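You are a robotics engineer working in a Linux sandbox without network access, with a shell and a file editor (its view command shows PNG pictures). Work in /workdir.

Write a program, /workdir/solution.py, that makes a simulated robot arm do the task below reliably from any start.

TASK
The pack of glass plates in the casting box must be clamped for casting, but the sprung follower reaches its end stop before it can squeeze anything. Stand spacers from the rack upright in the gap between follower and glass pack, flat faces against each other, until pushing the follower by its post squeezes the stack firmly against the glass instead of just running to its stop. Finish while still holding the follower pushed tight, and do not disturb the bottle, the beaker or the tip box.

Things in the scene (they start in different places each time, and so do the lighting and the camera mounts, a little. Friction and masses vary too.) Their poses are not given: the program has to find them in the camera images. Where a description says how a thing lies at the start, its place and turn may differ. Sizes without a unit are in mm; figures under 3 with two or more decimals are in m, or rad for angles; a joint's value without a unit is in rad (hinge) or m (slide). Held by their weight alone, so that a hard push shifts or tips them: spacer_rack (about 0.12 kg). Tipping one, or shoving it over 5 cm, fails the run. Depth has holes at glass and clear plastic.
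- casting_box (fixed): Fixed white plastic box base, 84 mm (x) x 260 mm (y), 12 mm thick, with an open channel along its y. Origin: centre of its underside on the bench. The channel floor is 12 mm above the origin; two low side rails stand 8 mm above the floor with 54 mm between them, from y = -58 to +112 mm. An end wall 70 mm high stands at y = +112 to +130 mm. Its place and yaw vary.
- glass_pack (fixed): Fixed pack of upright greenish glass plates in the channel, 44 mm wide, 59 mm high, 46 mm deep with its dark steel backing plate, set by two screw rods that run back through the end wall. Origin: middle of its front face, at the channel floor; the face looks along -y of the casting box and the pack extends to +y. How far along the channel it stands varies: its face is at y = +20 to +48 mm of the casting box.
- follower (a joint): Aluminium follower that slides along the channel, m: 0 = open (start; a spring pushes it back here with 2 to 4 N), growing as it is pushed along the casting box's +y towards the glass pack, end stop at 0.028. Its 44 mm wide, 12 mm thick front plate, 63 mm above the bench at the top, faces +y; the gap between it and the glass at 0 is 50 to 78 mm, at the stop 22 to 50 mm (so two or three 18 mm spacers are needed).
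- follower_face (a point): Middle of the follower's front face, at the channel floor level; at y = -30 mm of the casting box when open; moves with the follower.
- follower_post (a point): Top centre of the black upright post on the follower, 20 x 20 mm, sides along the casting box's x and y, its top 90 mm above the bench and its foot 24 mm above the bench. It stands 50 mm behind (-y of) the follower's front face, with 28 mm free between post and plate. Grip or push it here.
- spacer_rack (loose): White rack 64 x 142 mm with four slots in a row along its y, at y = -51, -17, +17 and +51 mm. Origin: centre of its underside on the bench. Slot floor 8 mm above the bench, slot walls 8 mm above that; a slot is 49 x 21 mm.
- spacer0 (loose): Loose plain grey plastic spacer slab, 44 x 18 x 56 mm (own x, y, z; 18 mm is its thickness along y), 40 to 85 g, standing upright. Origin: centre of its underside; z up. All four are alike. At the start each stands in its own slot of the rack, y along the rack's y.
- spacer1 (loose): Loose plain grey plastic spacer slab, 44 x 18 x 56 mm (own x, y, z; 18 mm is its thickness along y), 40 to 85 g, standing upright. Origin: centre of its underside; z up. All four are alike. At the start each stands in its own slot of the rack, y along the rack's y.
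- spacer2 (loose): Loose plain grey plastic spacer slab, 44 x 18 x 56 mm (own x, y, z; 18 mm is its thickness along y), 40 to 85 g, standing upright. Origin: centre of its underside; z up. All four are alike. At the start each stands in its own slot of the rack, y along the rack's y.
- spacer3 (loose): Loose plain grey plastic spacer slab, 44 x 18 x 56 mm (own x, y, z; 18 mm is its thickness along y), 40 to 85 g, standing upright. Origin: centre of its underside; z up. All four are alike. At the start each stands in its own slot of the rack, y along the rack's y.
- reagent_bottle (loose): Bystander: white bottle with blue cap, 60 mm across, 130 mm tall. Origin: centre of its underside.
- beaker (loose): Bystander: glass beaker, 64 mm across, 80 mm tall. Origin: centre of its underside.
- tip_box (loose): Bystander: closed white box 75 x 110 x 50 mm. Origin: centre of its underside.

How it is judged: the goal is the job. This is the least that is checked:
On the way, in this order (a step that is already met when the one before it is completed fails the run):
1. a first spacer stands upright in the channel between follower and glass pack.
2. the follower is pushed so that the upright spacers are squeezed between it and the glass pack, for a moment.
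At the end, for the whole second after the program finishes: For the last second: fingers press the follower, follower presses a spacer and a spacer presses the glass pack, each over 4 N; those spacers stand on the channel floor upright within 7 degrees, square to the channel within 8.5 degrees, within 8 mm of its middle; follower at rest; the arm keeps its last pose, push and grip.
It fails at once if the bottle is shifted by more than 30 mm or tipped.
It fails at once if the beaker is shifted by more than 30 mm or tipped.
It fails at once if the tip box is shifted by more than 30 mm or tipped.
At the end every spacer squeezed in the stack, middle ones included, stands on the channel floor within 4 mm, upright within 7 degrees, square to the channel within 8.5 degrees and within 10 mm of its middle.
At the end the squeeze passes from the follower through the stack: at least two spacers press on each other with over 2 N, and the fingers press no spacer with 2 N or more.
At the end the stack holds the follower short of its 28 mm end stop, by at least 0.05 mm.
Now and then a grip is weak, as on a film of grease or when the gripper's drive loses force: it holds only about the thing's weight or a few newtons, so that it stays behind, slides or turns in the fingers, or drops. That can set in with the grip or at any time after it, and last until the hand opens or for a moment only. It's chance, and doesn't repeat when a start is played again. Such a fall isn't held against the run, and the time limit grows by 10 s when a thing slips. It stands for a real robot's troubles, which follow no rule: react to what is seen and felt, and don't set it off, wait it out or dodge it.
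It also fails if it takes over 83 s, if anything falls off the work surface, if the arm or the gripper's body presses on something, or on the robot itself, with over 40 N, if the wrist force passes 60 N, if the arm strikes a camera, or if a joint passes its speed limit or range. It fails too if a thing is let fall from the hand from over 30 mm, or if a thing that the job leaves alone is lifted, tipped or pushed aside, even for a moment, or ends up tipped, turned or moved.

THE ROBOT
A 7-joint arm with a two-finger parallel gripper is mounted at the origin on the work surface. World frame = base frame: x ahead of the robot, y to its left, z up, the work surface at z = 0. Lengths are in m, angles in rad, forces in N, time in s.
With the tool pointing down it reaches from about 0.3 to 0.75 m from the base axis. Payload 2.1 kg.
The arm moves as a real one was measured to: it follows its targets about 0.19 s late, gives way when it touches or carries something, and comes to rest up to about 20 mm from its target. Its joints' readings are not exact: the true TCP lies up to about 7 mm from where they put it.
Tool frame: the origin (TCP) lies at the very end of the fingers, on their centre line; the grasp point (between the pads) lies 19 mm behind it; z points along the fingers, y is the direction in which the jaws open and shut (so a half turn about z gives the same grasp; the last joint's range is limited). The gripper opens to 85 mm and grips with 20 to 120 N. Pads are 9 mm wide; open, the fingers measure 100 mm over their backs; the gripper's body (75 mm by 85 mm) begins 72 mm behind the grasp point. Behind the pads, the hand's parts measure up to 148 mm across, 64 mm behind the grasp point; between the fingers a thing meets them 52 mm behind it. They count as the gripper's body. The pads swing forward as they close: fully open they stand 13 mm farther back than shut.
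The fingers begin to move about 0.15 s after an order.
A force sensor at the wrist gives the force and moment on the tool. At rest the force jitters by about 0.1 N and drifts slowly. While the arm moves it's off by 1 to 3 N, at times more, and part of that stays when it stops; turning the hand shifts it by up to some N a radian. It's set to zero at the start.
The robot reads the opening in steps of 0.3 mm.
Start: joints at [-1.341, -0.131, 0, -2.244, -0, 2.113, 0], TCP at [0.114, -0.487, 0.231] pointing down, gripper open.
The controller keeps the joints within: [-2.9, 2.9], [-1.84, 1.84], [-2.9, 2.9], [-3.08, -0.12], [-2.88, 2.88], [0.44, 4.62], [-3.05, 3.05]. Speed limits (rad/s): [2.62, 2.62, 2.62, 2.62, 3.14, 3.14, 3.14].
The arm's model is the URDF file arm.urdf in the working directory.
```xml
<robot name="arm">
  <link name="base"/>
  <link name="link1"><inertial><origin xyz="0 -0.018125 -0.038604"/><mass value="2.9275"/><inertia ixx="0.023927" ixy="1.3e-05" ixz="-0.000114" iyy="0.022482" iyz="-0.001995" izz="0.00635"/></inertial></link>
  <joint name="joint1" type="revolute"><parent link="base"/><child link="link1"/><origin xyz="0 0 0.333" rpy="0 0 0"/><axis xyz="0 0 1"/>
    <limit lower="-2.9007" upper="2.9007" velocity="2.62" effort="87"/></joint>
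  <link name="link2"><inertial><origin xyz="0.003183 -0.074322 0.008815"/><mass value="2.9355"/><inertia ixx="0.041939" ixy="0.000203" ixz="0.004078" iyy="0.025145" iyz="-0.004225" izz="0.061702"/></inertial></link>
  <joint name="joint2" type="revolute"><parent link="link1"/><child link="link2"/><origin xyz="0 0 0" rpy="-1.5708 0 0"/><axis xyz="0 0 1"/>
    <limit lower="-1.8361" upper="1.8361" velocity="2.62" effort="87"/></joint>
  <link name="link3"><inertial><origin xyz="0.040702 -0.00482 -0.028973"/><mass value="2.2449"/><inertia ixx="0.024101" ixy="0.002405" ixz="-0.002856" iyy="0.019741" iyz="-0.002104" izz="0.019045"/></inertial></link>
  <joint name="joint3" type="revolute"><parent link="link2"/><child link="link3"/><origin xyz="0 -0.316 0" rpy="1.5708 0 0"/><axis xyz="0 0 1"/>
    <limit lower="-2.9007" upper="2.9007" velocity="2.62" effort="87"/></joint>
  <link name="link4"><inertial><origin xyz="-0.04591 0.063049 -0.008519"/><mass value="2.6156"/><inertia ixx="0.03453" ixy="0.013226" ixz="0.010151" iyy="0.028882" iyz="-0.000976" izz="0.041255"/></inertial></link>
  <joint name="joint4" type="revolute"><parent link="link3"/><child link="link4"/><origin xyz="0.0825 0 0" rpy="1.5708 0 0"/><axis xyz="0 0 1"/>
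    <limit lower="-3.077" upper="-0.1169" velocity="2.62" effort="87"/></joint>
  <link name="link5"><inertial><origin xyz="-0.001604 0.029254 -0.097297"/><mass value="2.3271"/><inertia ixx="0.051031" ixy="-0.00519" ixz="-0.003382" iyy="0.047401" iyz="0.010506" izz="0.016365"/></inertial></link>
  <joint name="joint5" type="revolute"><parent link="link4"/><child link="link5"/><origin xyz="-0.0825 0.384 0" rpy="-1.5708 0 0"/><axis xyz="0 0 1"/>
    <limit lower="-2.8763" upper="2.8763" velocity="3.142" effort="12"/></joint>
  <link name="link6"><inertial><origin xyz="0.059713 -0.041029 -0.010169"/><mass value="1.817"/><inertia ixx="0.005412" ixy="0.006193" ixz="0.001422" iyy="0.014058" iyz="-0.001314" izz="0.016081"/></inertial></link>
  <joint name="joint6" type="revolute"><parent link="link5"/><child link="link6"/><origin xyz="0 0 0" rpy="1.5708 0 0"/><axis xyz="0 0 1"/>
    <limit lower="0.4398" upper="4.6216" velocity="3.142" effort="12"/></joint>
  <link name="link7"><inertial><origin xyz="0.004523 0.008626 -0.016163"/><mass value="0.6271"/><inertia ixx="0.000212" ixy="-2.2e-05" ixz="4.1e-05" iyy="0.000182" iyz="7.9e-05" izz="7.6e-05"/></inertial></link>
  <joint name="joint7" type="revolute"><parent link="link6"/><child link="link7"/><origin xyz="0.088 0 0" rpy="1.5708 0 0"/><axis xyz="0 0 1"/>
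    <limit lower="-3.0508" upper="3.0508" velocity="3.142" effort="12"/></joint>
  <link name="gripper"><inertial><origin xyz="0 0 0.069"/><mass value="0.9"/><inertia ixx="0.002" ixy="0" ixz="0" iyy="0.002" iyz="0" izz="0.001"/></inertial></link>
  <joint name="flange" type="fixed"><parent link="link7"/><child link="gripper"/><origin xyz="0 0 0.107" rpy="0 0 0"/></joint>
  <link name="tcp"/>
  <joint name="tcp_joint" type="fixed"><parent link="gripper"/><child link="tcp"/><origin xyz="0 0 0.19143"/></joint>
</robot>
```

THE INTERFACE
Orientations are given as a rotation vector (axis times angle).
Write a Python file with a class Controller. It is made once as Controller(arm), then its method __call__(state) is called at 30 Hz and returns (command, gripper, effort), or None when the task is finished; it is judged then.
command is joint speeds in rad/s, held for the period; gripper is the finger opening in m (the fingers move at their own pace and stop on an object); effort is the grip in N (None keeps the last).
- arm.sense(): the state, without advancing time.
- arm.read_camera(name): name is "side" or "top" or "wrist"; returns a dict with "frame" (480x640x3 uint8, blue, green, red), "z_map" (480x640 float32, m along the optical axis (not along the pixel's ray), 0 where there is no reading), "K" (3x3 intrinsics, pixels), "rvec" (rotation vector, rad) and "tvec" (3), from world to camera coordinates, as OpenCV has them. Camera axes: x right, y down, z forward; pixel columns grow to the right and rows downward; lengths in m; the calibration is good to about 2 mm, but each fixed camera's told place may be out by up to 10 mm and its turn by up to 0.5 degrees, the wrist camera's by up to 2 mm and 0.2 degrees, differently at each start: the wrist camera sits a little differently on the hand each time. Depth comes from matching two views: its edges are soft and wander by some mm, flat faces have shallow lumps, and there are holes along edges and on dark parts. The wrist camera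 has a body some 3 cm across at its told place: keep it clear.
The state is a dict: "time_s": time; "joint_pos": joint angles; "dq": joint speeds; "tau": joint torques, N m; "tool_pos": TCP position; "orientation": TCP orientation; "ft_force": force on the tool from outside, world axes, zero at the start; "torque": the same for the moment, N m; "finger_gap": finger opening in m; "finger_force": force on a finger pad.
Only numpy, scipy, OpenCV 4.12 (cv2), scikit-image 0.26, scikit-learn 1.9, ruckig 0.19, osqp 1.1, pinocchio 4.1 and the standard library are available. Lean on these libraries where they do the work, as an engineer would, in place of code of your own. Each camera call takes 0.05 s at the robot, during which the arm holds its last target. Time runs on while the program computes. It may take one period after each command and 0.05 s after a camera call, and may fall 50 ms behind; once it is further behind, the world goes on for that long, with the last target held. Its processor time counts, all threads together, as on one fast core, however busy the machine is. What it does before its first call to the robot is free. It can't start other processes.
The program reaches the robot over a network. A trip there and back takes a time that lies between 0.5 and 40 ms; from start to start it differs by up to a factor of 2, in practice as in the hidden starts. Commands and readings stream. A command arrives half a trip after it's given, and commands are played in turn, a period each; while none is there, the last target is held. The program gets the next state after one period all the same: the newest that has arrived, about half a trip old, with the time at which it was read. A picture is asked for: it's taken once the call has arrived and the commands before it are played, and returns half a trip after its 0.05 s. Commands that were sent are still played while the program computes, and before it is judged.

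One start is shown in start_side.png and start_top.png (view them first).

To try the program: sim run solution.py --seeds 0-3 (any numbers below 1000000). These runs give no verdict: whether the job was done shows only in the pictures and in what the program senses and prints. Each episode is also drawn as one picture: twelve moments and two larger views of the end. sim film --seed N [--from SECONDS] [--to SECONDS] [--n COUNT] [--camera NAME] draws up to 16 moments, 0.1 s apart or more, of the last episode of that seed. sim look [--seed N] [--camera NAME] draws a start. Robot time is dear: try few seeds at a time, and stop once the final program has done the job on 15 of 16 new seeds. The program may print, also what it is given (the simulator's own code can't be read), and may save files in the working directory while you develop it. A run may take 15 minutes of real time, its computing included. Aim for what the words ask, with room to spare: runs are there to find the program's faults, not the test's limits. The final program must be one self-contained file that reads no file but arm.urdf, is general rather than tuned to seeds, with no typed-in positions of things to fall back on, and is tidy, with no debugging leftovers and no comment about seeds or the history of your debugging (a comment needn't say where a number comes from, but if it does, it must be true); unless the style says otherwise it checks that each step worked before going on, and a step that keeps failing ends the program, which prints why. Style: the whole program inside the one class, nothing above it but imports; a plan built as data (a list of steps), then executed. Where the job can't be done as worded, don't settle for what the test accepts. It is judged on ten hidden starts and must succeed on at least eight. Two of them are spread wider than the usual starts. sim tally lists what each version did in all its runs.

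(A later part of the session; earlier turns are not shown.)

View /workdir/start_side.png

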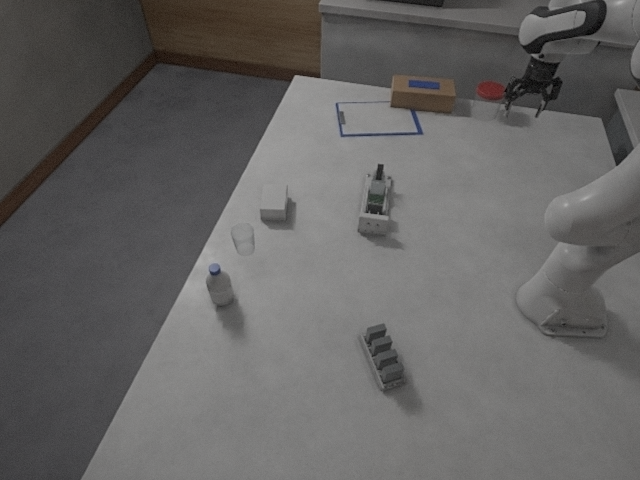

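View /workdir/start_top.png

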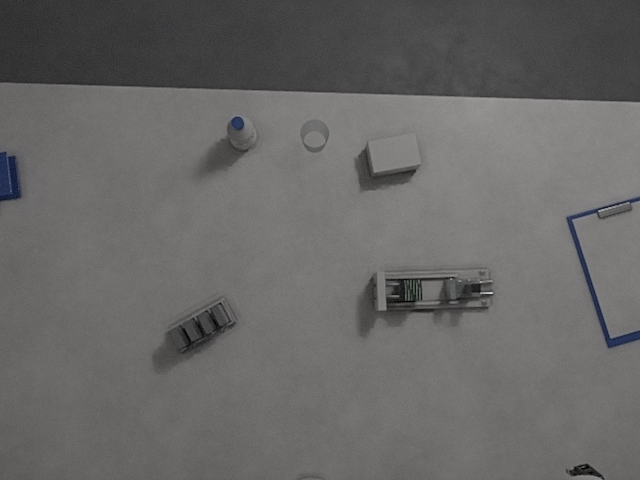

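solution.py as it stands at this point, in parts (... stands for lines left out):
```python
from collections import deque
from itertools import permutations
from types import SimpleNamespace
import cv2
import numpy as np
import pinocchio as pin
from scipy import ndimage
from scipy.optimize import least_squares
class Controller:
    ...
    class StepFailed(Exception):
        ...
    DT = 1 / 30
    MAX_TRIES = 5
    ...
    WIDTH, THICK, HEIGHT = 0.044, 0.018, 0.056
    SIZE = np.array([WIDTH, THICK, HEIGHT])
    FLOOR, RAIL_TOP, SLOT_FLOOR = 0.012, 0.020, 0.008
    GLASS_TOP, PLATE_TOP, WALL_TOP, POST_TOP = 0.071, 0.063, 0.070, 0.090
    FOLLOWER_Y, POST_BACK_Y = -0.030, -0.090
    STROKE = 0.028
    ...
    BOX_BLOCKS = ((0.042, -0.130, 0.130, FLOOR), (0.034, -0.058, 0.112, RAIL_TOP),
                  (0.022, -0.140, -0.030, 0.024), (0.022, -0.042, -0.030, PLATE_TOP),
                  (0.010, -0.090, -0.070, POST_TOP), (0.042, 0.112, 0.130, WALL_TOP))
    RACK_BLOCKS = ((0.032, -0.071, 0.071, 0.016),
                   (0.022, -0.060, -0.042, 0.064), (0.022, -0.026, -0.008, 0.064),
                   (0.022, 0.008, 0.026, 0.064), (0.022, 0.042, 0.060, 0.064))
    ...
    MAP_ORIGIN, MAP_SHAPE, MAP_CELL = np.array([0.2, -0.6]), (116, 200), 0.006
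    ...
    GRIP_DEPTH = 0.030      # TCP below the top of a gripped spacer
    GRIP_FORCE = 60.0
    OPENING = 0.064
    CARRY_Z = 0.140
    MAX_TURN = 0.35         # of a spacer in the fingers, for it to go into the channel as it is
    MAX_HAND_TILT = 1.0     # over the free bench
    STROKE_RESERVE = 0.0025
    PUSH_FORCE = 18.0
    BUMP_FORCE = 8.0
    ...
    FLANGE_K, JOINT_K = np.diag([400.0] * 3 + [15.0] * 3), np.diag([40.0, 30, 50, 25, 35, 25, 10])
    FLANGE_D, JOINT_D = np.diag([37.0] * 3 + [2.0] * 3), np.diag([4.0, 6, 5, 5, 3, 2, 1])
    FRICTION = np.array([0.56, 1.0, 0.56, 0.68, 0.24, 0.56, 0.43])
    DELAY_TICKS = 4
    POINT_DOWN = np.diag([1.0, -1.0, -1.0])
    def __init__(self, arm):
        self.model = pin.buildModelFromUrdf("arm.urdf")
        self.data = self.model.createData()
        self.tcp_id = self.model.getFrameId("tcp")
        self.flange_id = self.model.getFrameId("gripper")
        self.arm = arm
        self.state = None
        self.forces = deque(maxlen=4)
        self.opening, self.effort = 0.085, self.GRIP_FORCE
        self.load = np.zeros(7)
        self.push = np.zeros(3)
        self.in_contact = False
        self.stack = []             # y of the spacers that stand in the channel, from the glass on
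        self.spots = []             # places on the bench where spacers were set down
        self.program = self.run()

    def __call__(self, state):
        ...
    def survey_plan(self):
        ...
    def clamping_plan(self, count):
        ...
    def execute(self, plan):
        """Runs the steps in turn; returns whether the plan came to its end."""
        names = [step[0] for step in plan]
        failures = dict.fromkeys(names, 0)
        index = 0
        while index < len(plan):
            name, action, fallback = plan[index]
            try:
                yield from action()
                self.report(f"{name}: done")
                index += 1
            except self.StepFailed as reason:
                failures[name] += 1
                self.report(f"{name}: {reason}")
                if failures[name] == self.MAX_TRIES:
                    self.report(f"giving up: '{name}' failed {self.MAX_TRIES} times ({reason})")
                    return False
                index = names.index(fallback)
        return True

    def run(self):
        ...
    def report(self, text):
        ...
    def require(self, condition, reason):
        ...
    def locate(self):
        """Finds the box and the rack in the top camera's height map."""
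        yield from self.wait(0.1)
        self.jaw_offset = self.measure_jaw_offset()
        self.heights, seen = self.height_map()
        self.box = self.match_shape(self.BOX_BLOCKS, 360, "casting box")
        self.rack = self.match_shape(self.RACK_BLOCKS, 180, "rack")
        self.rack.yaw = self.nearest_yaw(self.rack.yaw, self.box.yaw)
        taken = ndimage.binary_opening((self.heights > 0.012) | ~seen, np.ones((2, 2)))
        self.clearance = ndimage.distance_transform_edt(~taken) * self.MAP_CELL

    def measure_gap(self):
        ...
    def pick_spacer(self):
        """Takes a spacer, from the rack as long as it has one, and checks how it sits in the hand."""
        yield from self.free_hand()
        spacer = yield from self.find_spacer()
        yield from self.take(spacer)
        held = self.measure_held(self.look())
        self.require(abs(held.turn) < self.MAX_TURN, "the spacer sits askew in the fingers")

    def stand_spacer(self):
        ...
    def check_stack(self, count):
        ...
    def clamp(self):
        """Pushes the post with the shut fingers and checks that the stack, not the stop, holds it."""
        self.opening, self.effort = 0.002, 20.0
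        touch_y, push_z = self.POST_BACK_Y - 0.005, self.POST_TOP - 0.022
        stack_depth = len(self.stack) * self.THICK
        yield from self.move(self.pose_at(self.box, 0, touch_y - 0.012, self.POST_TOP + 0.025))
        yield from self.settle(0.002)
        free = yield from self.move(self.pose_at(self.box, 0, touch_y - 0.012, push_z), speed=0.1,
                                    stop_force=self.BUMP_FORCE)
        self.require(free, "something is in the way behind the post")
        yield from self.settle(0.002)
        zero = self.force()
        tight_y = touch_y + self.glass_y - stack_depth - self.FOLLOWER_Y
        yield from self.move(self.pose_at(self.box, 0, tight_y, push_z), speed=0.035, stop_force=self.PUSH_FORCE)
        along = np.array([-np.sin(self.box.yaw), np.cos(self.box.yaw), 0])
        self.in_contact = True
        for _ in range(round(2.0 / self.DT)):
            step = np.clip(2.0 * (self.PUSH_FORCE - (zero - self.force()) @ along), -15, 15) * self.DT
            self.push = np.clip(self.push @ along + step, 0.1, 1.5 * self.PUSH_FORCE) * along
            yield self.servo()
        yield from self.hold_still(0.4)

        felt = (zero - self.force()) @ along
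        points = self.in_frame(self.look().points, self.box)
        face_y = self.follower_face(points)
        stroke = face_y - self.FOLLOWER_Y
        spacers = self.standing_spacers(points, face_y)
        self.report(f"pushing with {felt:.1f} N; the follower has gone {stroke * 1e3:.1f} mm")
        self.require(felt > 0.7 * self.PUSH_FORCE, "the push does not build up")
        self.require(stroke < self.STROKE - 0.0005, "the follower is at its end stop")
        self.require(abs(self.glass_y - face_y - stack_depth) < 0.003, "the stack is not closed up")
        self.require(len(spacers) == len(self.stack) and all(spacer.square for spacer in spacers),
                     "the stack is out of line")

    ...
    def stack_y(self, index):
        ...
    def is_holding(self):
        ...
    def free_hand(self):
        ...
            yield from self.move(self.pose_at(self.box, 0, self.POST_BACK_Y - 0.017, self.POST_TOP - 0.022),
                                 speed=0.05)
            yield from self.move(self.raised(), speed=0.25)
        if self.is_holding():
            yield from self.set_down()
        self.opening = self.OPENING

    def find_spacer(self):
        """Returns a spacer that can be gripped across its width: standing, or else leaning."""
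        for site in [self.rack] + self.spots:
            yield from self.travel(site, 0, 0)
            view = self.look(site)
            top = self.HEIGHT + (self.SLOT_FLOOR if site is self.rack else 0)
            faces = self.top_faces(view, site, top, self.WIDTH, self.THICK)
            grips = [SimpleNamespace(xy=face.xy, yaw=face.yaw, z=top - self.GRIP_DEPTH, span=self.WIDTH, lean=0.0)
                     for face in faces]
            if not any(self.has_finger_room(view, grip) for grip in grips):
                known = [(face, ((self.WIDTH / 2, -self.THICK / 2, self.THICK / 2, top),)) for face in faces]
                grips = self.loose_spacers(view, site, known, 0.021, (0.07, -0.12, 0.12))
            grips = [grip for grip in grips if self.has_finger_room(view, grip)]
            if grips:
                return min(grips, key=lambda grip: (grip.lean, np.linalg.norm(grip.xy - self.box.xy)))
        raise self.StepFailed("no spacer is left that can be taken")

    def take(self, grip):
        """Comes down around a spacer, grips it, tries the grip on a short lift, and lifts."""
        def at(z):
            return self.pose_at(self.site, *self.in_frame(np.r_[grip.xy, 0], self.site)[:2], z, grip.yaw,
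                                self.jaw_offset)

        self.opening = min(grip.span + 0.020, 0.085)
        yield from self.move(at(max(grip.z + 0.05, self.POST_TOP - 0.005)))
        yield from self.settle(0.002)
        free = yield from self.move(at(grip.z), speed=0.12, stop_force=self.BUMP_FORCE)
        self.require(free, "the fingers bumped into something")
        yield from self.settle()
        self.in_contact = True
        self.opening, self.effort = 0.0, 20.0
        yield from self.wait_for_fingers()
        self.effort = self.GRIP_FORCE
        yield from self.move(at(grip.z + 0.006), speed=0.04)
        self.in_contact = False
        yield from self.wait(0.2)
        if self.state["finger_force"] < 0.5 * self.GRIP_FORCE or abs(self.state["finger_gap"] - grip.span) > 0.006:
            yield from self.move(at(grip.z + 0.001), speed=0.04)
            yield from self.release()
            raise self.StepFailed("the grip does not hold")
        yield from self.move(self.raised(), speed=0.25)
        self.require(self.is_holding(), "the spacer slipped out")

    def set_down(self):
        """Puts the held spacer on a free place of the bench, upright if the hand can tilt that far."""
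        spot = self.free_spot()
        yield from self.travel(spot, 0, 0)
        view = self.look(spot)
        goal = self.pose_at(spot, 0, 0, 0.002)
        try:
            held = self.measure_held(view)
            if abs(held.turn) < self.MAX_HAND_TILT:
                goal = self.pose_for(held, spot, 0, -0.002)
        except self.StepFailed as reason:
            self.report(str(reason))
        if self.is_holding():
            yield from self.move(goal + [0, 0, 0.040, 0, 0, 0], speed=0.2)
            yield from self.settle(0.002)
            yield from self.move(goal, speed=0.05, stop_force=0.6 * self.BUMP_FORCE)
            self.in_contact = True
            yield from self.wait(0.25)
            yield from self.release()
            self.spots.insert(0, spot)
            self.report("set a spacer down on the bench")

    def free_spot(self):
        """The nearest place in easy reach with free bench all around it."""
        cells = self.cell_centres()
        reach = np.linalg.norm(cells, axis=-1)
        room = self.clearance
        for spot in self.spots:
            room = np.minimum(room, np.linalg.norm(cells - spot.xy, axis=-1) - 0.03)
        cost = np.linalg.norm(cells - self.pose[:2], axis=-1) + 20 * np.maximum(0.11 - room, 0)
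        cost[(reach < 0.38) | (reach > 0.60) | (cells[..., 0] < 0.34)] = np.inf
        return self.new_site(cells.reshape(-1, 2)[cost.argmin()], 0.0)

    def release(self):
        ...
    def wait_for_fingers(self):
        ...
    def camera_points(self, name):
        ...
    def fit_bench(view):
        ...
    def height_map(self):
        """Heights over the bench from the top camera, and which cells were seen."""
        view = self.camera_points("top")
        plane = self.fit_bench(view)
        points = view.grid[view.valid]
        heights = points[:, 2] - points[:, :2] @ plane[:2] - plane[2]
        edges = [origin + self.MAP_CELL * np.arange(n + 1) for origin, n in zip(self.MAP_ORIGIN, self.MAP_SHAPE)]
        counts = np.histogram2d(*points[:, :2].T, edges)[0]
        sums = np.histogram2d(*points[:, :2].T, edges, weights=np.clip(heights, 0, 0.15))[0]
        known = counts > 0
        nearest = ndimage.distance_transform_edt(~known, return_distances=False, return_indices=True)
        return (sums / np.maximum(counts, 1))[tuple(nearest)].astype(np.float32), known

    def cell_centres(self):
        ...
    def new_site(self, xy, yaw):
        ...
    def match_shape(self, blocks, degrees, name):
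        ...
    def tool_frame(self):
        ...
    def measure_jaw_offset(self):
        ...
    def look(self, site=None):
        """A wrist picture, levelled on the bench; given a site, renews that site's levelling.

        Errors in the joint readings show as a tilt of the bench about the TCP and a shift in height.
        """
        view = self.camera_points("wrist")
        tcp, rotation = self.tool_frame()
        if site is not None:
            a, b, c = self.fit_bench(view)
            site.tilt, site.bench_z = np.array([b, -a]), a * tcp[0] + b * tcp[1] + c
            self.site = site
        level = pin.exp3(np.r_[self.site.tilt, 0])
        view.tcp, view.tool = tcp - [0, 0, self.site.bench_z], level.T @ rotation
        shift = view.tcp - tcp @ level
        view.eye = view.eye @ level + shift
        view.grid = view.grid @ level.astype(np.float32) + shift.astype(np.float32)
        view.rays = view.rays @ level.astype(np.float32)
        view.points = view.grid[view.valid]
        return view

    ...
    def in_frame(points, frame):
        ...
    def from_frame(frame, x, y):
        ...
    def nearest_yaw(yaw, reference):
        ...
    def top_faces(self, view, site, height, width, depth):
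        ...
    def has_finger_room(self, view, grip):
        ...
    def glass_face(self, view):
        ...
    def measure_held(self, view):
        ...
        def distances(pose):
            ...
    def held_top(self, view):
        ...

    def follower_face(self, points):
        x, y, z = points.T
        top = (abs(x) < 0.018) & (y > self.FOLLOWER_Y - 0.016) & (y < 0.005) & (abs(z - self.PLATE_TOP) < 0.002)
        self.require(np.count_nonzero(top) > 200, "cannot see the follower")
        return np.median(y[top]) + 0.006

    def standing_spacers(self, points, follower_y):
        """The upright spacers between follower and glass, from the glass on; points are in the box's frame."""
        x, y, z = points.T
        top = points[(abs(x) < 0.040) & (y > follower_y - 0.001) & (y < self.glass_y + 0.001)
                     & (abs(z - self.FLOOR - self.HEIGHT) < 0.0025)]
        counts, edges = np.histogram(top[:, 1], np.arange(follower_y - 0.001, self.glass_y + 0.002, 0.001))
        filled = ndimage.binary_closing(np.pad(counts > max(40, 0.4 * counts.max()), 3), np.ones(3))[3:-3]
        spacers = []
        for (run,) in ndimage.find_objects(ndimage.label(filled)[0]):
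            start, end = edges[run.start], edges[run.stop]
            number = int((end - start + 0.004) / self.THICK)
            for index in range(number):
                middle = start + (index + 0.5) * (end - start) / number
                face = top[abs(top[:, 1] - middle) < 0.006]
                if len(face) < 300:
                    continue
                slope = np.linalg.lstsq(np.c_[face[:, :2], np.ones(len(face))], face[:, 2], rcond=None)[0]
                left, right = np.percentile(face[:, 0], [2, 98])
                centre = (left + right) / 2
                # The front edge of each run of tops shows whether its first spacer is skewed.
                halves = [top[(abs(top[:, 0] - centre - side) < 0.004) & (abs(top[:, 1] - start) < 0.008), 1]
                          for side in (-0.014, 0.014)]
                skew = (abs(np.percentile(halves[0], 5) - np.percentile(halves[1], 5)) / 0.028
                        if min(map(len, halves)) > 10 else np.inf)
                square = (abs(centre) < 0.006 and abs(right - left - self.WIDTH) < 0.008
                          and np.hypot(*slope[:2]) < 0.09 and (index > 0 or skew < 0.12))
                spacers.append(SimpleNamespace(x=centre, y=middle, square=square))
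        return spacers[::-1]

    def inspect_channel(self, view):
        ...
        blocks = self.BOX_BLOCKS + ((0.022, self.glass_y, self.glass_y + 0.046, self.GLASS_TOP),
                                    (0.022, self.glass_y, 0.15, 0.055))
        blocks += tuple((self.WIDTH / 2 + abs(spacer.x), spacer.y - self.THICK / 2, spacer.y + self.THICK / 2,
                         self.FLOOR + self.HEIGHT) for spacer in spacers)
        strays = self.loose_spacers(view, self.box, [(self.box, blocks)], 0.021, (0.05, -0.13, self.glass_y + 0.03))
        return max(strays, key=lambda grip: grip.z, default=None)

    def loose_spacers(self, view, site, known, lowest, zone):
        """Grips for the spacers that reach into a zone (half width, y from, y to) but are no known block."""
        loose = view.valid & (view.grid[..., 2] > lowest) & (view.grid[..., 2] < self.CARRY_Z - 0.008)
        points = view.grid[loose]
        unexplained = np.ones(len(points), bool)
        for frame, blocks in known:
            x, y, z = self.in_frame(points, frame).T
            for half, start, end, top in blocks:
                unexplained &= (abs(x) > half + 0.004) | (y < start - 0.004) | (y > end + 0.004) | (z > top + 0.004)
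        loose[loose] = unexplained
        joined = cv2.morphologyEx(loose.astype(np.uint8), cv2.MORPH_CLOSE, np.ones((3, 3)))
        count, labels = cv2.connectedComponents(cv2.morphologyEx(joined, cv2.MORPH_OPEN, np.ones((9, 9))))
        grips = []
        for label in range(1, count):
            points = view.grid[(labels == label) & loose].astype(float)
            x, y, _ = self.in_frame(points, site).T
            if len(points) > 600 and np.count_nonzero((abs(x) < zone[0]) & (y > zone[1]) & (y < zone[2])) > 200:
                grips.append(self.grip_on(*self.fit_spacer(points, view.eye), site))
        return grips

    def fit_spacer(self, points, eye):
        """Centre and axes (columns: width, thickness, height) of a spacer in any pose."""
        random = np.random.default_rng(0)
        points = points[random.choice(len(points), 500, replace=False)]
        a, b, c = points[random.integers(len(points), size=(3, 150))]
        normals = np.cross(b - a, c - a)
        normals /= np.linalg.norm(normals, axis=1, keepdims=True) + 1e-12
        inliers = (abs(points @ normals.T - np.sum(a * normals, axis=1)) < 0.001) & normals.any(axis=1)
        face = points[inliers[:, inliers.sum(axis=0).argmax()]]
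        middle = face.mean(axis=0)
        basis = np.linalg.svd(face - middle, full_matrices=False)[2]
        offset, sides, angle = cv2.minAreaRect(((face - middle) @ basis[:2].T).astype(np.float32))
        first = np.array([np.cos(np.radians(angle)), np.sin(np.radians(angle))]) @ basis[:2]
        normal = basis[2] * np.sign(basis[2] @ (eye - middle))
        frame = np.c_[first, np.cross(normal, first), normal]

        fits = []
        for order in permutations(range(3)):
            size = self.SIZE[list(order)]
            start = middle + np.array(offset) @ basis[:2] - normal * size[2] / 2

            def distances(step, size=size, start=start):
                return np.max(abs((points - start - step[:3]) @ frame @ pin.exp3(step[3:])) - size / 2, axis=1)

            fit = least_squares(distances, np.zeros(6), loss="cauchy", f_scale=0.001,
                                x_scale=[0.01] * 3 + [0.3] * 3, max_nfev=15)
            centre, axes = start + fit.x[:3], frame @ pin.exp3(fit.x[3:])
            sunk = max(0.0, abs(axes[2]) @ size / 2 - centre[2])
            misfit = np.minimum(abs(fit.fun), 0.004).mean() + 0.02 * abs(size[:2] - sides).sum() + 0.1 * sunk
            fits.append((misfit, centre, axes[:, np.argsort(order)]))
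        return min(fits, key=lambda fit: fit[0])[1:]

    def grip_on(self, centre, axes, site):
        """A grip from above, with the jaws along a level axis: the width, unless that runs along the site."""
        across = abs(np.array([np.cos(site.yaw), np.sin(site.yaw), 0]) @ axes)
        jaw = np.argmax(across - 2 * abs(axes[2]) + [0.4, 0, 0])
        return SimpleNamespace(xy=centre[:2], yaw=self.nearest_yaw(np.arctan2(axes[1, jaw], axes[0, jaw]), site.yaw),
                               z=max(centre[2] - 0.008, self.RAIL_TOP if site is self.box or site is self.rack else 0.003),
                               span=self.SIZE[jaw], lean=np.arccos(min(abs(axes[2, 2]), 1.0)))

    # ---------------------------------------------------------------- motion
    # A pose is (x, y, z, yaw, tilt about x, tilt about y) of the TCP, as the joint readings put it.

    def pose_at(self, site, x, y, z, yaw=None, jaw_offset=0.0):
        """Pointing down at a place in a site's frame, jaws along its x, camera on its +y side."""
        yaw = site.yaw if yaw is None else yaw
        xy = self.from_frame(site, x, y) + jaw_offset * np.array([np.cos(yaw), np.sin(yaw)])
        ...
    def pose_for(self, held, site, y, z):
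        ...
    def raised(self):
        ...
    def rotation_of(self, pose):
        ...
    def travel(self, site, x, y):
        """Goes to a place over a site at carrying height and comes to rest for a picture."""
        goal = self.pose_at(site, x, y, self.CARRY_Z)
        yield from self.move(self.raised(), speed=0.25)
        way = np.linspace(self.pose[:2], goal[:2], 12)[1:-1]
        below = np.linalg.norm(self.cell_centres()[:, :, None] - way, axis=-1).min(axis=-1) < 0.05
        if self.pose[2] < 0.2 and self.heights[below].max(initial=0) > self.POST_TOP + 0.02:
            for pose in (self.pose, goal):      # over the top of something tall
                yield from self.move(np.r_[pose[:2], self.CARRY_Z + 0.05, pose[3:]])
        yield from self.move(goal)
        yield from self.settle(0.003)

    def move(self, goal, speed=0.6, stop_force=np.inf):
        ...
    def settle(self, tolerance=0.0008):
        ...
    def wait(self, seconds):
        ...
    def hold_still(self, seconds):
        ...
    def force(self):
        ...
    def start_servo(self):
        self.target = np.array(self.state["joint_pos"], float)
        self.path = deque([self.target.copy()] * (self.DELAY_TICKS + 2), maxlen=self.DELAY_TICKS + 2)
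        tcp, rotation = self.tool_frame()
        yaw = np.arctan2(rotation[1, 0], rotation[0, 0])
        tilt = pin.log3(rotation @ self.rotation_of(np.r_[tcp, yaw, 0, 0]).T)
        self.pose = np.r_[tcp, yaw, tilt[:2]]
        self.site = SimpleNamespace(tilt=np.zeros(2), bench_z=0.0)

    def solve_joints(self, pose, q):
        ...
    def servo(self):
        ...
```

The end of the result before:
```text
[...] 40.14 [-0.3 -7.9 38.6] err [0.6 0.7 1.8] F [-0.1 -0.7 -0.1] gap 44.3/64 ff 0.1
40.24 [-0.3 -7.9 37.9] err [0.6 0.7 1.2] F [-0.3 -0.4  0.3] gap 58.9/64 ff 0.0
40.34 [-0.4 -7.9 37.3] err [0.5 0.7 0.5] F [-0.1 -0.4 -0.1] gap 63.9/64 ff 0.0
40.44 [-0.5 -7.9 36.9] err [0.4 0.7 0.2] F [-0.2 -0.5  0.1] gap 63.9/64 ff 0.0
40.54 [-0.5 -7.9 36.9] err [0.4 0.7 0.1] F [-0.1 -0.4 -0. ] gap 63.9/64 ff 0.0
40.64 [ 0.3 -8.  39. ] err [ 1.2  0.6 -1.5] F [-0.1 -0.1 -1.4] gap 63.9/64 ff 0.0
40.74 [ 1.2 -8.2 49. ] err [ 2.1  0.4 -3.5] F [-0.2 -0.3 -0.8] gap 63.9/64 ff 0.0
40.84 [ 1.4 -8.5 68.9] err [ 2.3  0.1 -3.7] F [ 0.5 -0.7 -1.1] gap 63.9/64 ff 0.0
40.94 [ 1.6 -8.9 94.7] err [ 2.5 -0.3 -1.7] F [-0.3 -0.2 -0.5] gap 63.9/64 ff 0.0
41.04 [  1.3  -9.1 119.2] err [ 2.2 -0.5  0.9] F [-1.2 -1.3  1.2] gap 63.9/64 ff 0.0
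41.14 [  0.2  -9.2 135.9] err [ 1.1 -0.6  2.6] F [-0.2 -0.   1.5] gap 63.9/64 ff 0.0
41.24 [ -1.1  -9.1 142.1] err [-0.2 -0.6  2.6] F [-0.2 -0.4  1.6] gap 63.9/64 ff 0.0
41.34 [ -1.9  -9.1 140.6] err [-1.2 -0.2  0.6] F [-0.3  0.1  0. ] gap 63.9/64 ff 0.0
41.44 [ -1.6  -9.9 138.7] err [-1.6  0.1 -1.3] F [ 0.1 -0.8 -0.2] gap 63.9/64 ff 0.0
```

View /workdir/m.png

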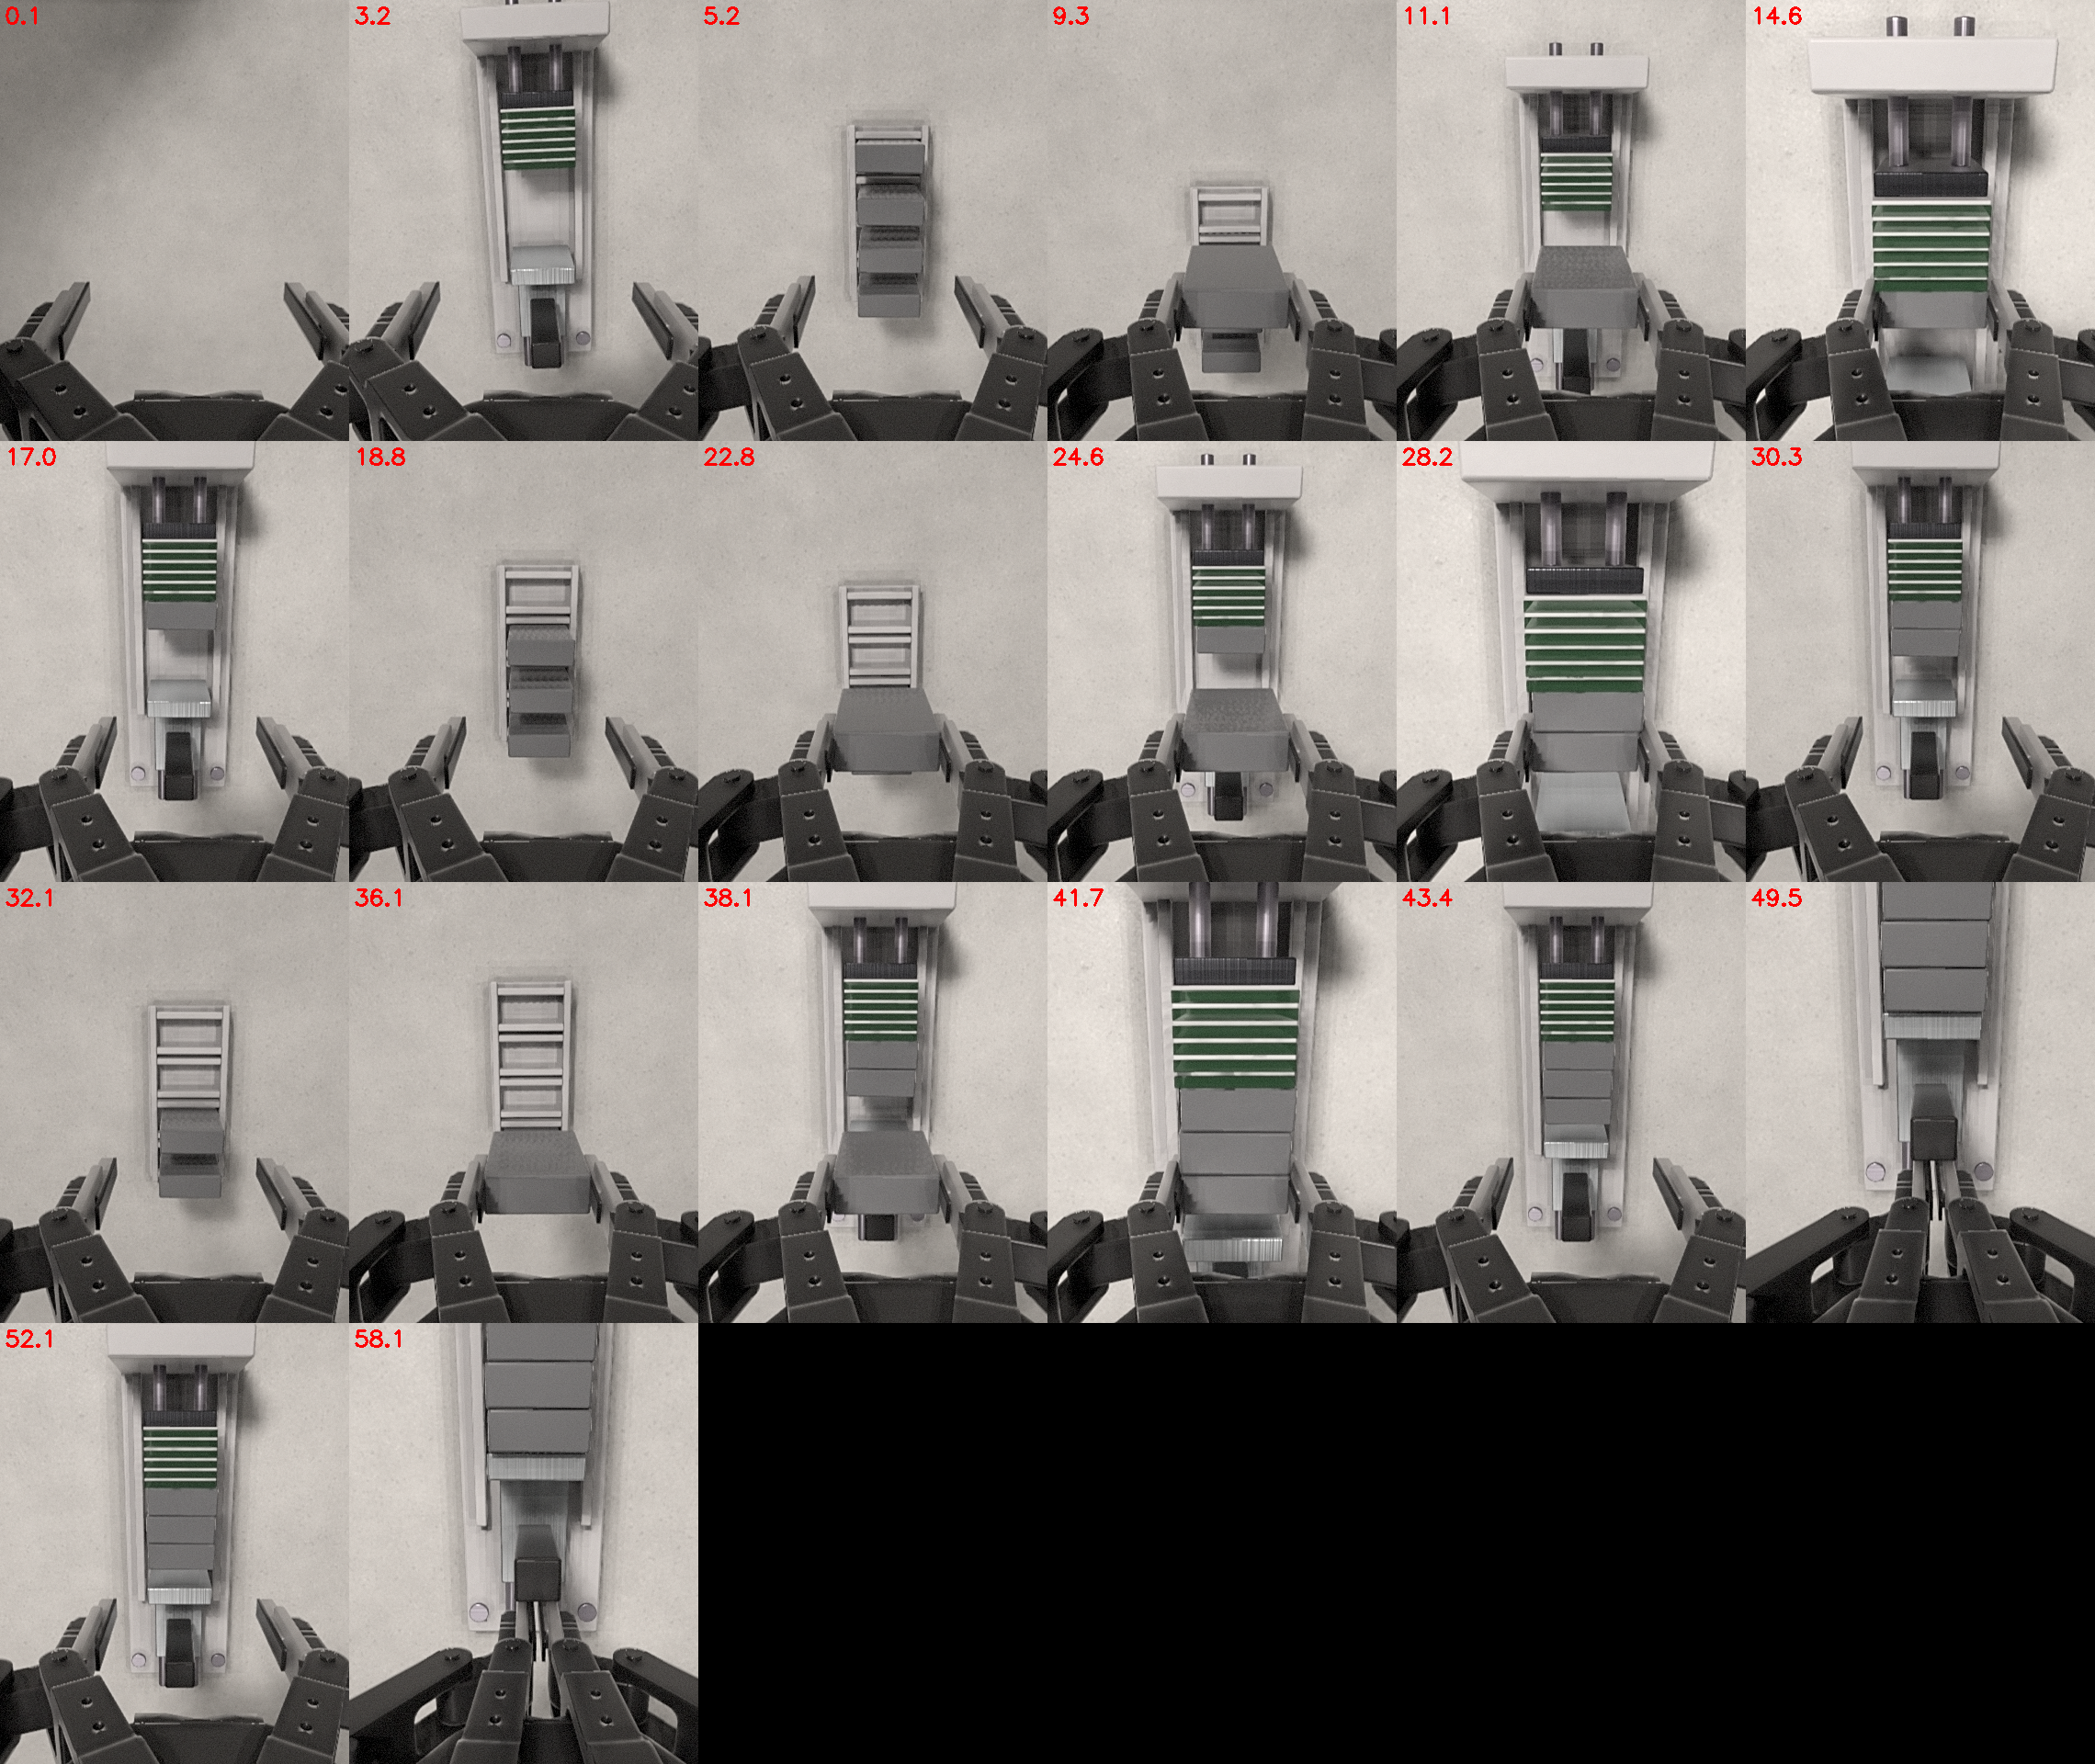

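```bash
cd /workdir; cat > dev/edit2.py <<'E'
s=open('solution.py').read()
def between(a,b,new):
    global s
    i=s.index(a);j=s.index(b,i);s=s[:i]+new+s[j:]
def rep(a,b):
    global s
    assert s.count(a)==1,(a,s.count(a));s=s.replace(a,b)
rep("        self.spots = []             # places on the bench where spacers were set down\n",
    "        self.sources = []           # sites where spacers may be found, best first\n        self.spots = []             # places on the bench already used to set spacers down\n")
rep("        self.rack.yaw = self.nearest_yaw(self.rack.yaw, self.box.yaw)\n","        self.rack.yaw = self.nearest_yaw(self.rack.yaw, self.box.yaw)\n        self.sources = [self.rack]\n")
rep("        spacers = self.standing_spacers(points, face_y)\n        self.report","        self.report")
rep("""        self.require(len(spacers) == len(self.stack) and all(spacer.square for spacer in spacers),
                     "the stack is out of line")
""","""        tops = self.spacer_tops(points, face_y)
        self.require(all(self.stands_square(tops, face_y + (index + 0.5) * self.THICK)
                         for index in range(len(self.stack))), "the stack is out of line")
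""")
between("    def find_spacer","    def set_down",'''    def find_spacer(self):
        """Returns the grip for the best spacer at the first source that still has one."""
        if not self.sources:
            yield from self.search_bench()
        while self.sources:
            site = self.sources[0]
            yield from self.travel(site, 0, 0)
            view = self.look(site)
            top, lowest = (self.SLOT_FLOOR + self.HEIGHT, 0.021) if site is self.rack else (self.HEIGHT, 0.008)
            faces = self.top_faces(view, site, top, self.WIDTH, self.THICK)
            grips = [SimpleNamespace(xy=face.xy, yaw=face.yaw, z=top - self.GRIP_DEPTH, span=self.WIDTH,
                                     lean=0.0, tilt=0.0) for face in faces]
            if not any(self.has_finger_room(view, grip) for grip in grips):
                known = [(face, ((self.WIDTH / 2, -self.THICK / 2, self.THICK / 2, top),)) for face in faces]
                known.append((self.box, self.box_blocks() + ((0.03, -0.03, 0.05, self.GLASS_TOP),)))
                grips = self.loose_spacers(view, site, known, lowest, (0.07, -0.10, 0.10))
            grips = [grip for grip in grips if self.has_finger_room(view, grip)]
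            if grips:
                grip = min(grips, key=lambda grip: (grip.lean, np.linalg.norm(grip.xy - self.box.xy)))
                # A lying spacer is turned upright by tilting the hand one way now and the other way to set it down.
                if grip.lean > self.MAX_HAND_TILT and any(site is spot for spot in self.spots):
                    grip.tilt = np.pi / 4
                return grip
            self.sources.pop(0)
        raise self.StepFailed("no spacer is left that can be taken")

    def search_bench(self):
        """Clears the top camera's view and notes as sources the things that are new on the bench."""
        yield from self.move(self.raised(), speed=0.25)
        yield from self.move(self.start_pose)
        yield from self.settle(0.005)
        new = ndimage.binary_opening(self.height_map()[0] - self.heights > 0.010, np.ones((2, 2)))
        labels, count = ndimage.label(new)
        for label in range(1, count + 1):
            cells = self.cell_centres()[labels == label]
            xy = cells.mean(axis=0)
            x, y, _ = self.in_frame(np.r_[xy, 0], self.box)
            if 15 < len(cells) < 250 and 0.32 < np.linalg.norm(xy) < 0.72 and (abs(x) > 0.05 or abs(y) > 0.14):
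                self.sources.append(self.new_site(xy, 0.0))

    def take(self, grip):
        """Comes down around a spacer, grips it, tries the grip on a short lift, and lifts."""
        def at(z):
            x, y, _ = self.in_frame(np.r_[grip.xy, 0], self.site)
            pose = self.pose_at(self.site, x, y, z, grip.yaw, self.jaw_offset)
            pose[4:] += grip.tilt * np.array([np.cos(grip.yaw), np.sin(grip.yaw)])
            return pose

        self.opening = min(grip.span + 0.020, 0.085)
        yield from self.move(at(max(grip.z + 0.05, self.POST_TOP - 0.005)))
        yield from self.settle(0.002)
        free = yield from self.move(at(grip.z), speed=0.12, stop_force=self.BUMP_FORCE)
        self.require(free, "the fingers bumped into something")
        yield from self.settle()
        self.in_contact = True
        self.opening, self.effort = 0.0, 20.0
        yield from self.wait_for_fingers()
        for self.effort in np.linspace(self.effort, self.GRIP_FORCE, 5):
            yield self.servo()
        yield from self.move(at(grip.z + 0.006), speed=0.04)
        self.in_contact = False
        yield from self.wait(0.2)
        firm = self.state["finger_force"] > 0.75 * self.GRIP_FORCE and abs(self.state["finger_gap"] - grip.span) < 0.006
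        if not (firm and (yield from self.move(self.raised(), speed=0.25, stop_force=2 * self.BUMP_FORCE))):
            yield from self.move(at(grip.z + 0.001), speed=0.06, stop_force=3 * self.BUMP_FORCE)
            yield from self.wait(0.1)
            yield from self.release()
            raise self.StepFailed("the spacer is caught" if firm else "the grip does not hold")
        self.require(self.is_holding(), "the spacer slipped out")

''')
between("    def set_down","    def free_spot",'''    def set_down(self):
        """Puts the held spacer on a free place of the bench, upright if the hand can tilt that far."""
        spot = self.free_spot()
        self.spots.append(spot)
        yield from self.travel(spot, 0, 0)
        view = self.look(spot)
        x, y, z = self.in_frame(view.points, spot).T
        self.require(np.count_nonzero((np.hypot(x, y) < 0.07) & (z > 0.012) & (z < 0.07)) < 300,
                     "the place for setting the spacer down is taken")
        if not self.is_holding():
            return
        try:
            held = self.measure_held(view)
        except self.StepFailed:
            held = None
        upright = held is not None and abs(held.turn) < self.MAX_HAND_TILT
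        goal = self.pose_for(held, spot, 0, -0.002) if upright else self.pose_at(spot, 0, 0, 0.0)
        yield from self.move(goal + [0, 0, 0.025 if upright else 0.045, 0, 0, 0], speed=0.25)
        yield from self.settle(0.002)
        yield from self.move(goal, speed=0.05, stop_force=0.6 * self.BUMP_FORCE)
        self.in_contact = True
        yield from self.wait(0.25)
        yield from self.release()
        self.sources.insert(0 if upright else len(self.sources), spot)
        self.report(f"{'stood' if upright else 'laid'} a spacer on the bench")

''')
rep('''        spacer = yield from self.find_spacer()
        yield from self.take(spacer)
''','''        grip = yield from self.find_spacer()
        yield from self.take(grip)
        if self.site is not self.rack:
            self.sources.pop(0)
''')
rep('''        points = view.grid[view.valid]
        heights =''','''        points = view.grid[view.valid & (view.grid[..., 2] < 0.2)]      # anything higher is the arm
        heights =''')
rep("if self.pose[2] < 0.2 and self.heights","if self.heights")
rep("self.pose = np.r_[tcp, yaw, tilt[:2]]","self.pose = self.start_pose = np.r_[tcp, yaw, tilt[:2]]")
between("    def standing_spacers","    def loose_spacers",'''    def spacer_tops(self, points, follower_y):
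        """Of points in the box's frame, those at the height of an upright spacer's top in the gap."""
        x, y, z = points.T
        return points[(abs(x) < 0.040) & (y > follower_y - 0.001) & (y < self.glass_y + 0.001)
                      & (abs(z - self.FLOOR - self.HEIGHT) < 0.0025)]

    def stands_square(self, tops, y):
        """Whether a level top of a spacer's width lies across the middle of the channel at y."""
        face = tops[abs(tops[:, 1] - y) < 0.006]
        if len(face) < 300:
            return False
        slope = np.linalg.lstsq(np.c_[face[:, :2], np.ones(len(face))], face[:, 2], rcond=None)[0]
        left, right = np.percentile(face[:, 0], [2, 98])
        return abs(left + right) / 2 < 0.006 and abs(right - left - self.WIDTH) < 0.008 and np.hypot(*slope[:2]) < 0.09

    def standing_spacers(self, points):
        """The y of the spacers that stand properly in the open gap, from the glass on."""
        tops = self.spacer_tops(points, self.FOLLOWER_Y)
        counts, edges = np.histogram(tops[:, 1], np.arange(self.FOLLOWER_Y - 0.001, self.glass_y + 0.002, 0.001))
        filled = ndimage.binary_closing(np.pad(counts > max(40, 0.4 * counts.max()), 3), np.ones(3))[3:-3]
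        stack = []
        for (run,) in ndimage.find_objects(ndimage.label(filled)[0]):
            start, end = edges[run.start], edges[run.stop]
            number = int((end - start + 0.006) / self.THICK)
            middles = [start + (index + 0.5) * (end - start) / number for index in range(number)]
            # The front edge of a run of tops shows whether its first spacer is skewed.
            sides = [tops[(abs(tops[:, 0] - x) < 0.003) & (abs(tops[:, 1] - start) < 0.008), 1] for x in (-0.013, 0.013)]
            skewed = min(map(len, sides)) < 10 or abs(np.percentile(sides[0], 5) - np.percentile(sides[1], 5)) > 0.0032
            stack += [y for y in middles[int(skewed):] if self.stands_square(tops, y)]
        return stack[::-1]

    def box_blocks(self):
        """The casting box with its glass pack and the screw rods behind that."""
        return self.BOX_BLOCKS + ((0.022, self.glass_y, self.glass_y + 0.046, self.GLASS_TOP),
                                  (0.022, self.glass_y, 0.15, 0.055))

    def inspect_channel(self, view):
        """Renews self.stack; returns the grip for a spacer that must come out again, or None."""
        self.stack = self.standing_spacers(self.in_frame(view.points, self.box))
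        if 0 < len(self.stack) < self.count and self.stack[-1] - 1.5 * self.THICK - self.FOLLOWER_Y < 0.004:
            self.stack.pop()        # it leaves too little room for the next one
        blocks = self.box_blocks() + tuple((0.025, y - self.THICK / 2, y + self.THICK / 2, self.FLOOR + self.HEIGHT)
                                           for y in self.stack)
        strays = self.loose_spacers(view, self.box, [(self.box, blocks)], 0.021, (0.05, -0.13, self.glass_y + 0.03))
        return max(strays, key=lambda grip: grip.z, default=None)

''')
rep("""                grips.append(self.grip_on(*self.fit_spacer(points, view.eye), site))
""","""                misfit, centre, axes = self.fit_spacer(points, view.eye)
                if misfit < 0.003:
                    grips.append(self.grip_on(centre, axes, site))
""")
rep('"""Centre and axes (columns','"""Misfit, centre and axes (columns')
rep("return min(fits, key=lambda fit: fit[0])[1:]","return min(fits, key=lambda fit: fit[0])")
between("    def grip_on","    # ---------------------------------------------------------------- motion",'''    def grip_on(self, centre, axes, site):
        """A grip from above along a level axis: across the channel in the box, elsewhere the width if possible."""
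        across = abs(np.array([np.cos(site.yaw), np.sin(site.yaw), 0]) @ axes)
        on_bench = site is not self.box and site is not self.rack
        jaw = np.argmax(np.array([0.4, 0.2, 0]) - 2 * abs(axes[2]) + (0 if on_bench else across))
        return SimpleNamespace(xy=centre[:2], yaw=self.nearest_yaw(np.arctan2(axes[1, jaw], axes[0, jaw]), site.yaw),
                               z=max(centre[2] - 0.008, 0.003 if on_bench else self.RAIL_TOP), span=self.SIZE[jaw],
                               lean=np.arccos(min(abs(axes[2, 2]), 1.0)), tilt=0.0)

''')
open('solution.py','w').write(s)
s=open('dev/wrap.py').read()
between("    def standing_spacers","    def grip_on","""    def standing_spacers(s,p):
        r=super().standing_spacers(p); s.report('   stack '+str([round(float(s.glass_y-a)*1e3,1) for a in r])); return r
    def fit_spacer(s,p,e):
        r=super().fit_spacer(p,e); s.report('   fit n %d misfit %.2f'%(len(p),r[0]*1e3)); return r
""")
open('dev/wrap.py','w').write(s)
E
python3 dev/edit2.py
cat > dev/t2.py <<'E'
import sys;sys.path.insert(0,'.')
import numpy as np
from solution import Controller
np.set_printoptions(precision=2,suppress=True,linewidth=170)
c=Controller(None)
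for xy in ((.38,0),(.6,0),(.35,.3),(.35,-.3),(.45,.4),(.45,-.4),(.35,.45)):
  for tilt in (-1,1):
    q=np.array([0,.2,0,-2.3,0,2.5,1.57]);p0=np.array([.5,0,.14,-1.57,0,0]);p1=np.r_[xy,.14,-1.57,0,0];p2=np.r_[xy,.03,-1.57,tilt,0];m=0
    for _ in range(10):q=c.solve_joints(p0,q)
    for a,b in ((p0,p1),(p1,p2)):
        for t in np.linspace(0,1,50):
            n=c.solve_joints(a+(b-a)*t,q);m=max(m,abs(n-q).max()*50*(b is p2));q=n
    print(xy,tilt,q,'%.2f'%m)
E
python3 dev/t2.py
```

```text
(0.38, 0) -1 [ 0.53  0.39  0.   -2.39 -0.89  1.94  2.82] 1.72
(0.38, 0) 1 [-0.53  0.39  0.   -2.39  0.89  1.94  0.32] 1.72
(0.6, 0) -1 [ 0.37  0.79  0.   -1.68 -0.94  1.8   2.5 ] 1.34
(0.6, 0) 1 [-0.37  0.79  0.   -1.68  0.94  1.8   0.64] 1.34
(0.35, 0.3) -1 [ 1.01  0.8   0.   -1.63 -0.47  1.51  2.78] 1.21
(0.35, 0.3) 1 [ 0.28  0.27  0.   -2.62  1.69  2.19  0.29] 2.94
(0.35, -0.3) -1 [-0.28  0.27  0.   -2.62 -1.69  2.19  2.85] 2.94
(0.35, -0.3) 1 [-1.01  0.8   0.   -1.63  0.47  1.51  0.36] 1.21
(0.45, 0.4) -1 [ 0.99  1.3   0.   -0.7  -0.52  1.13  2.57] 21.20
(0.45, 0.4) 1 [ 0.44  0.48  0.   -2.24  1.71  2.26  0.49] 2.62
(0.45, -0.4) -1 [-0.44  0.48  0.   -2.24 -1.71  2.26  2.65] 2.62
(0.45, -0.4) 1 [-0.99  1.32  0.   -0.65  0.53  1.12  0.58] 21.19
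(0.35, 0.45) -1 [ 1.14  1.55  0.   -0.24 -0.46  0.89  2.59] 12.20
(0.35, 0.45) 1 [ 0.65  0.38  0.   -2.42  2.    2.32  0.37] 3.56
```

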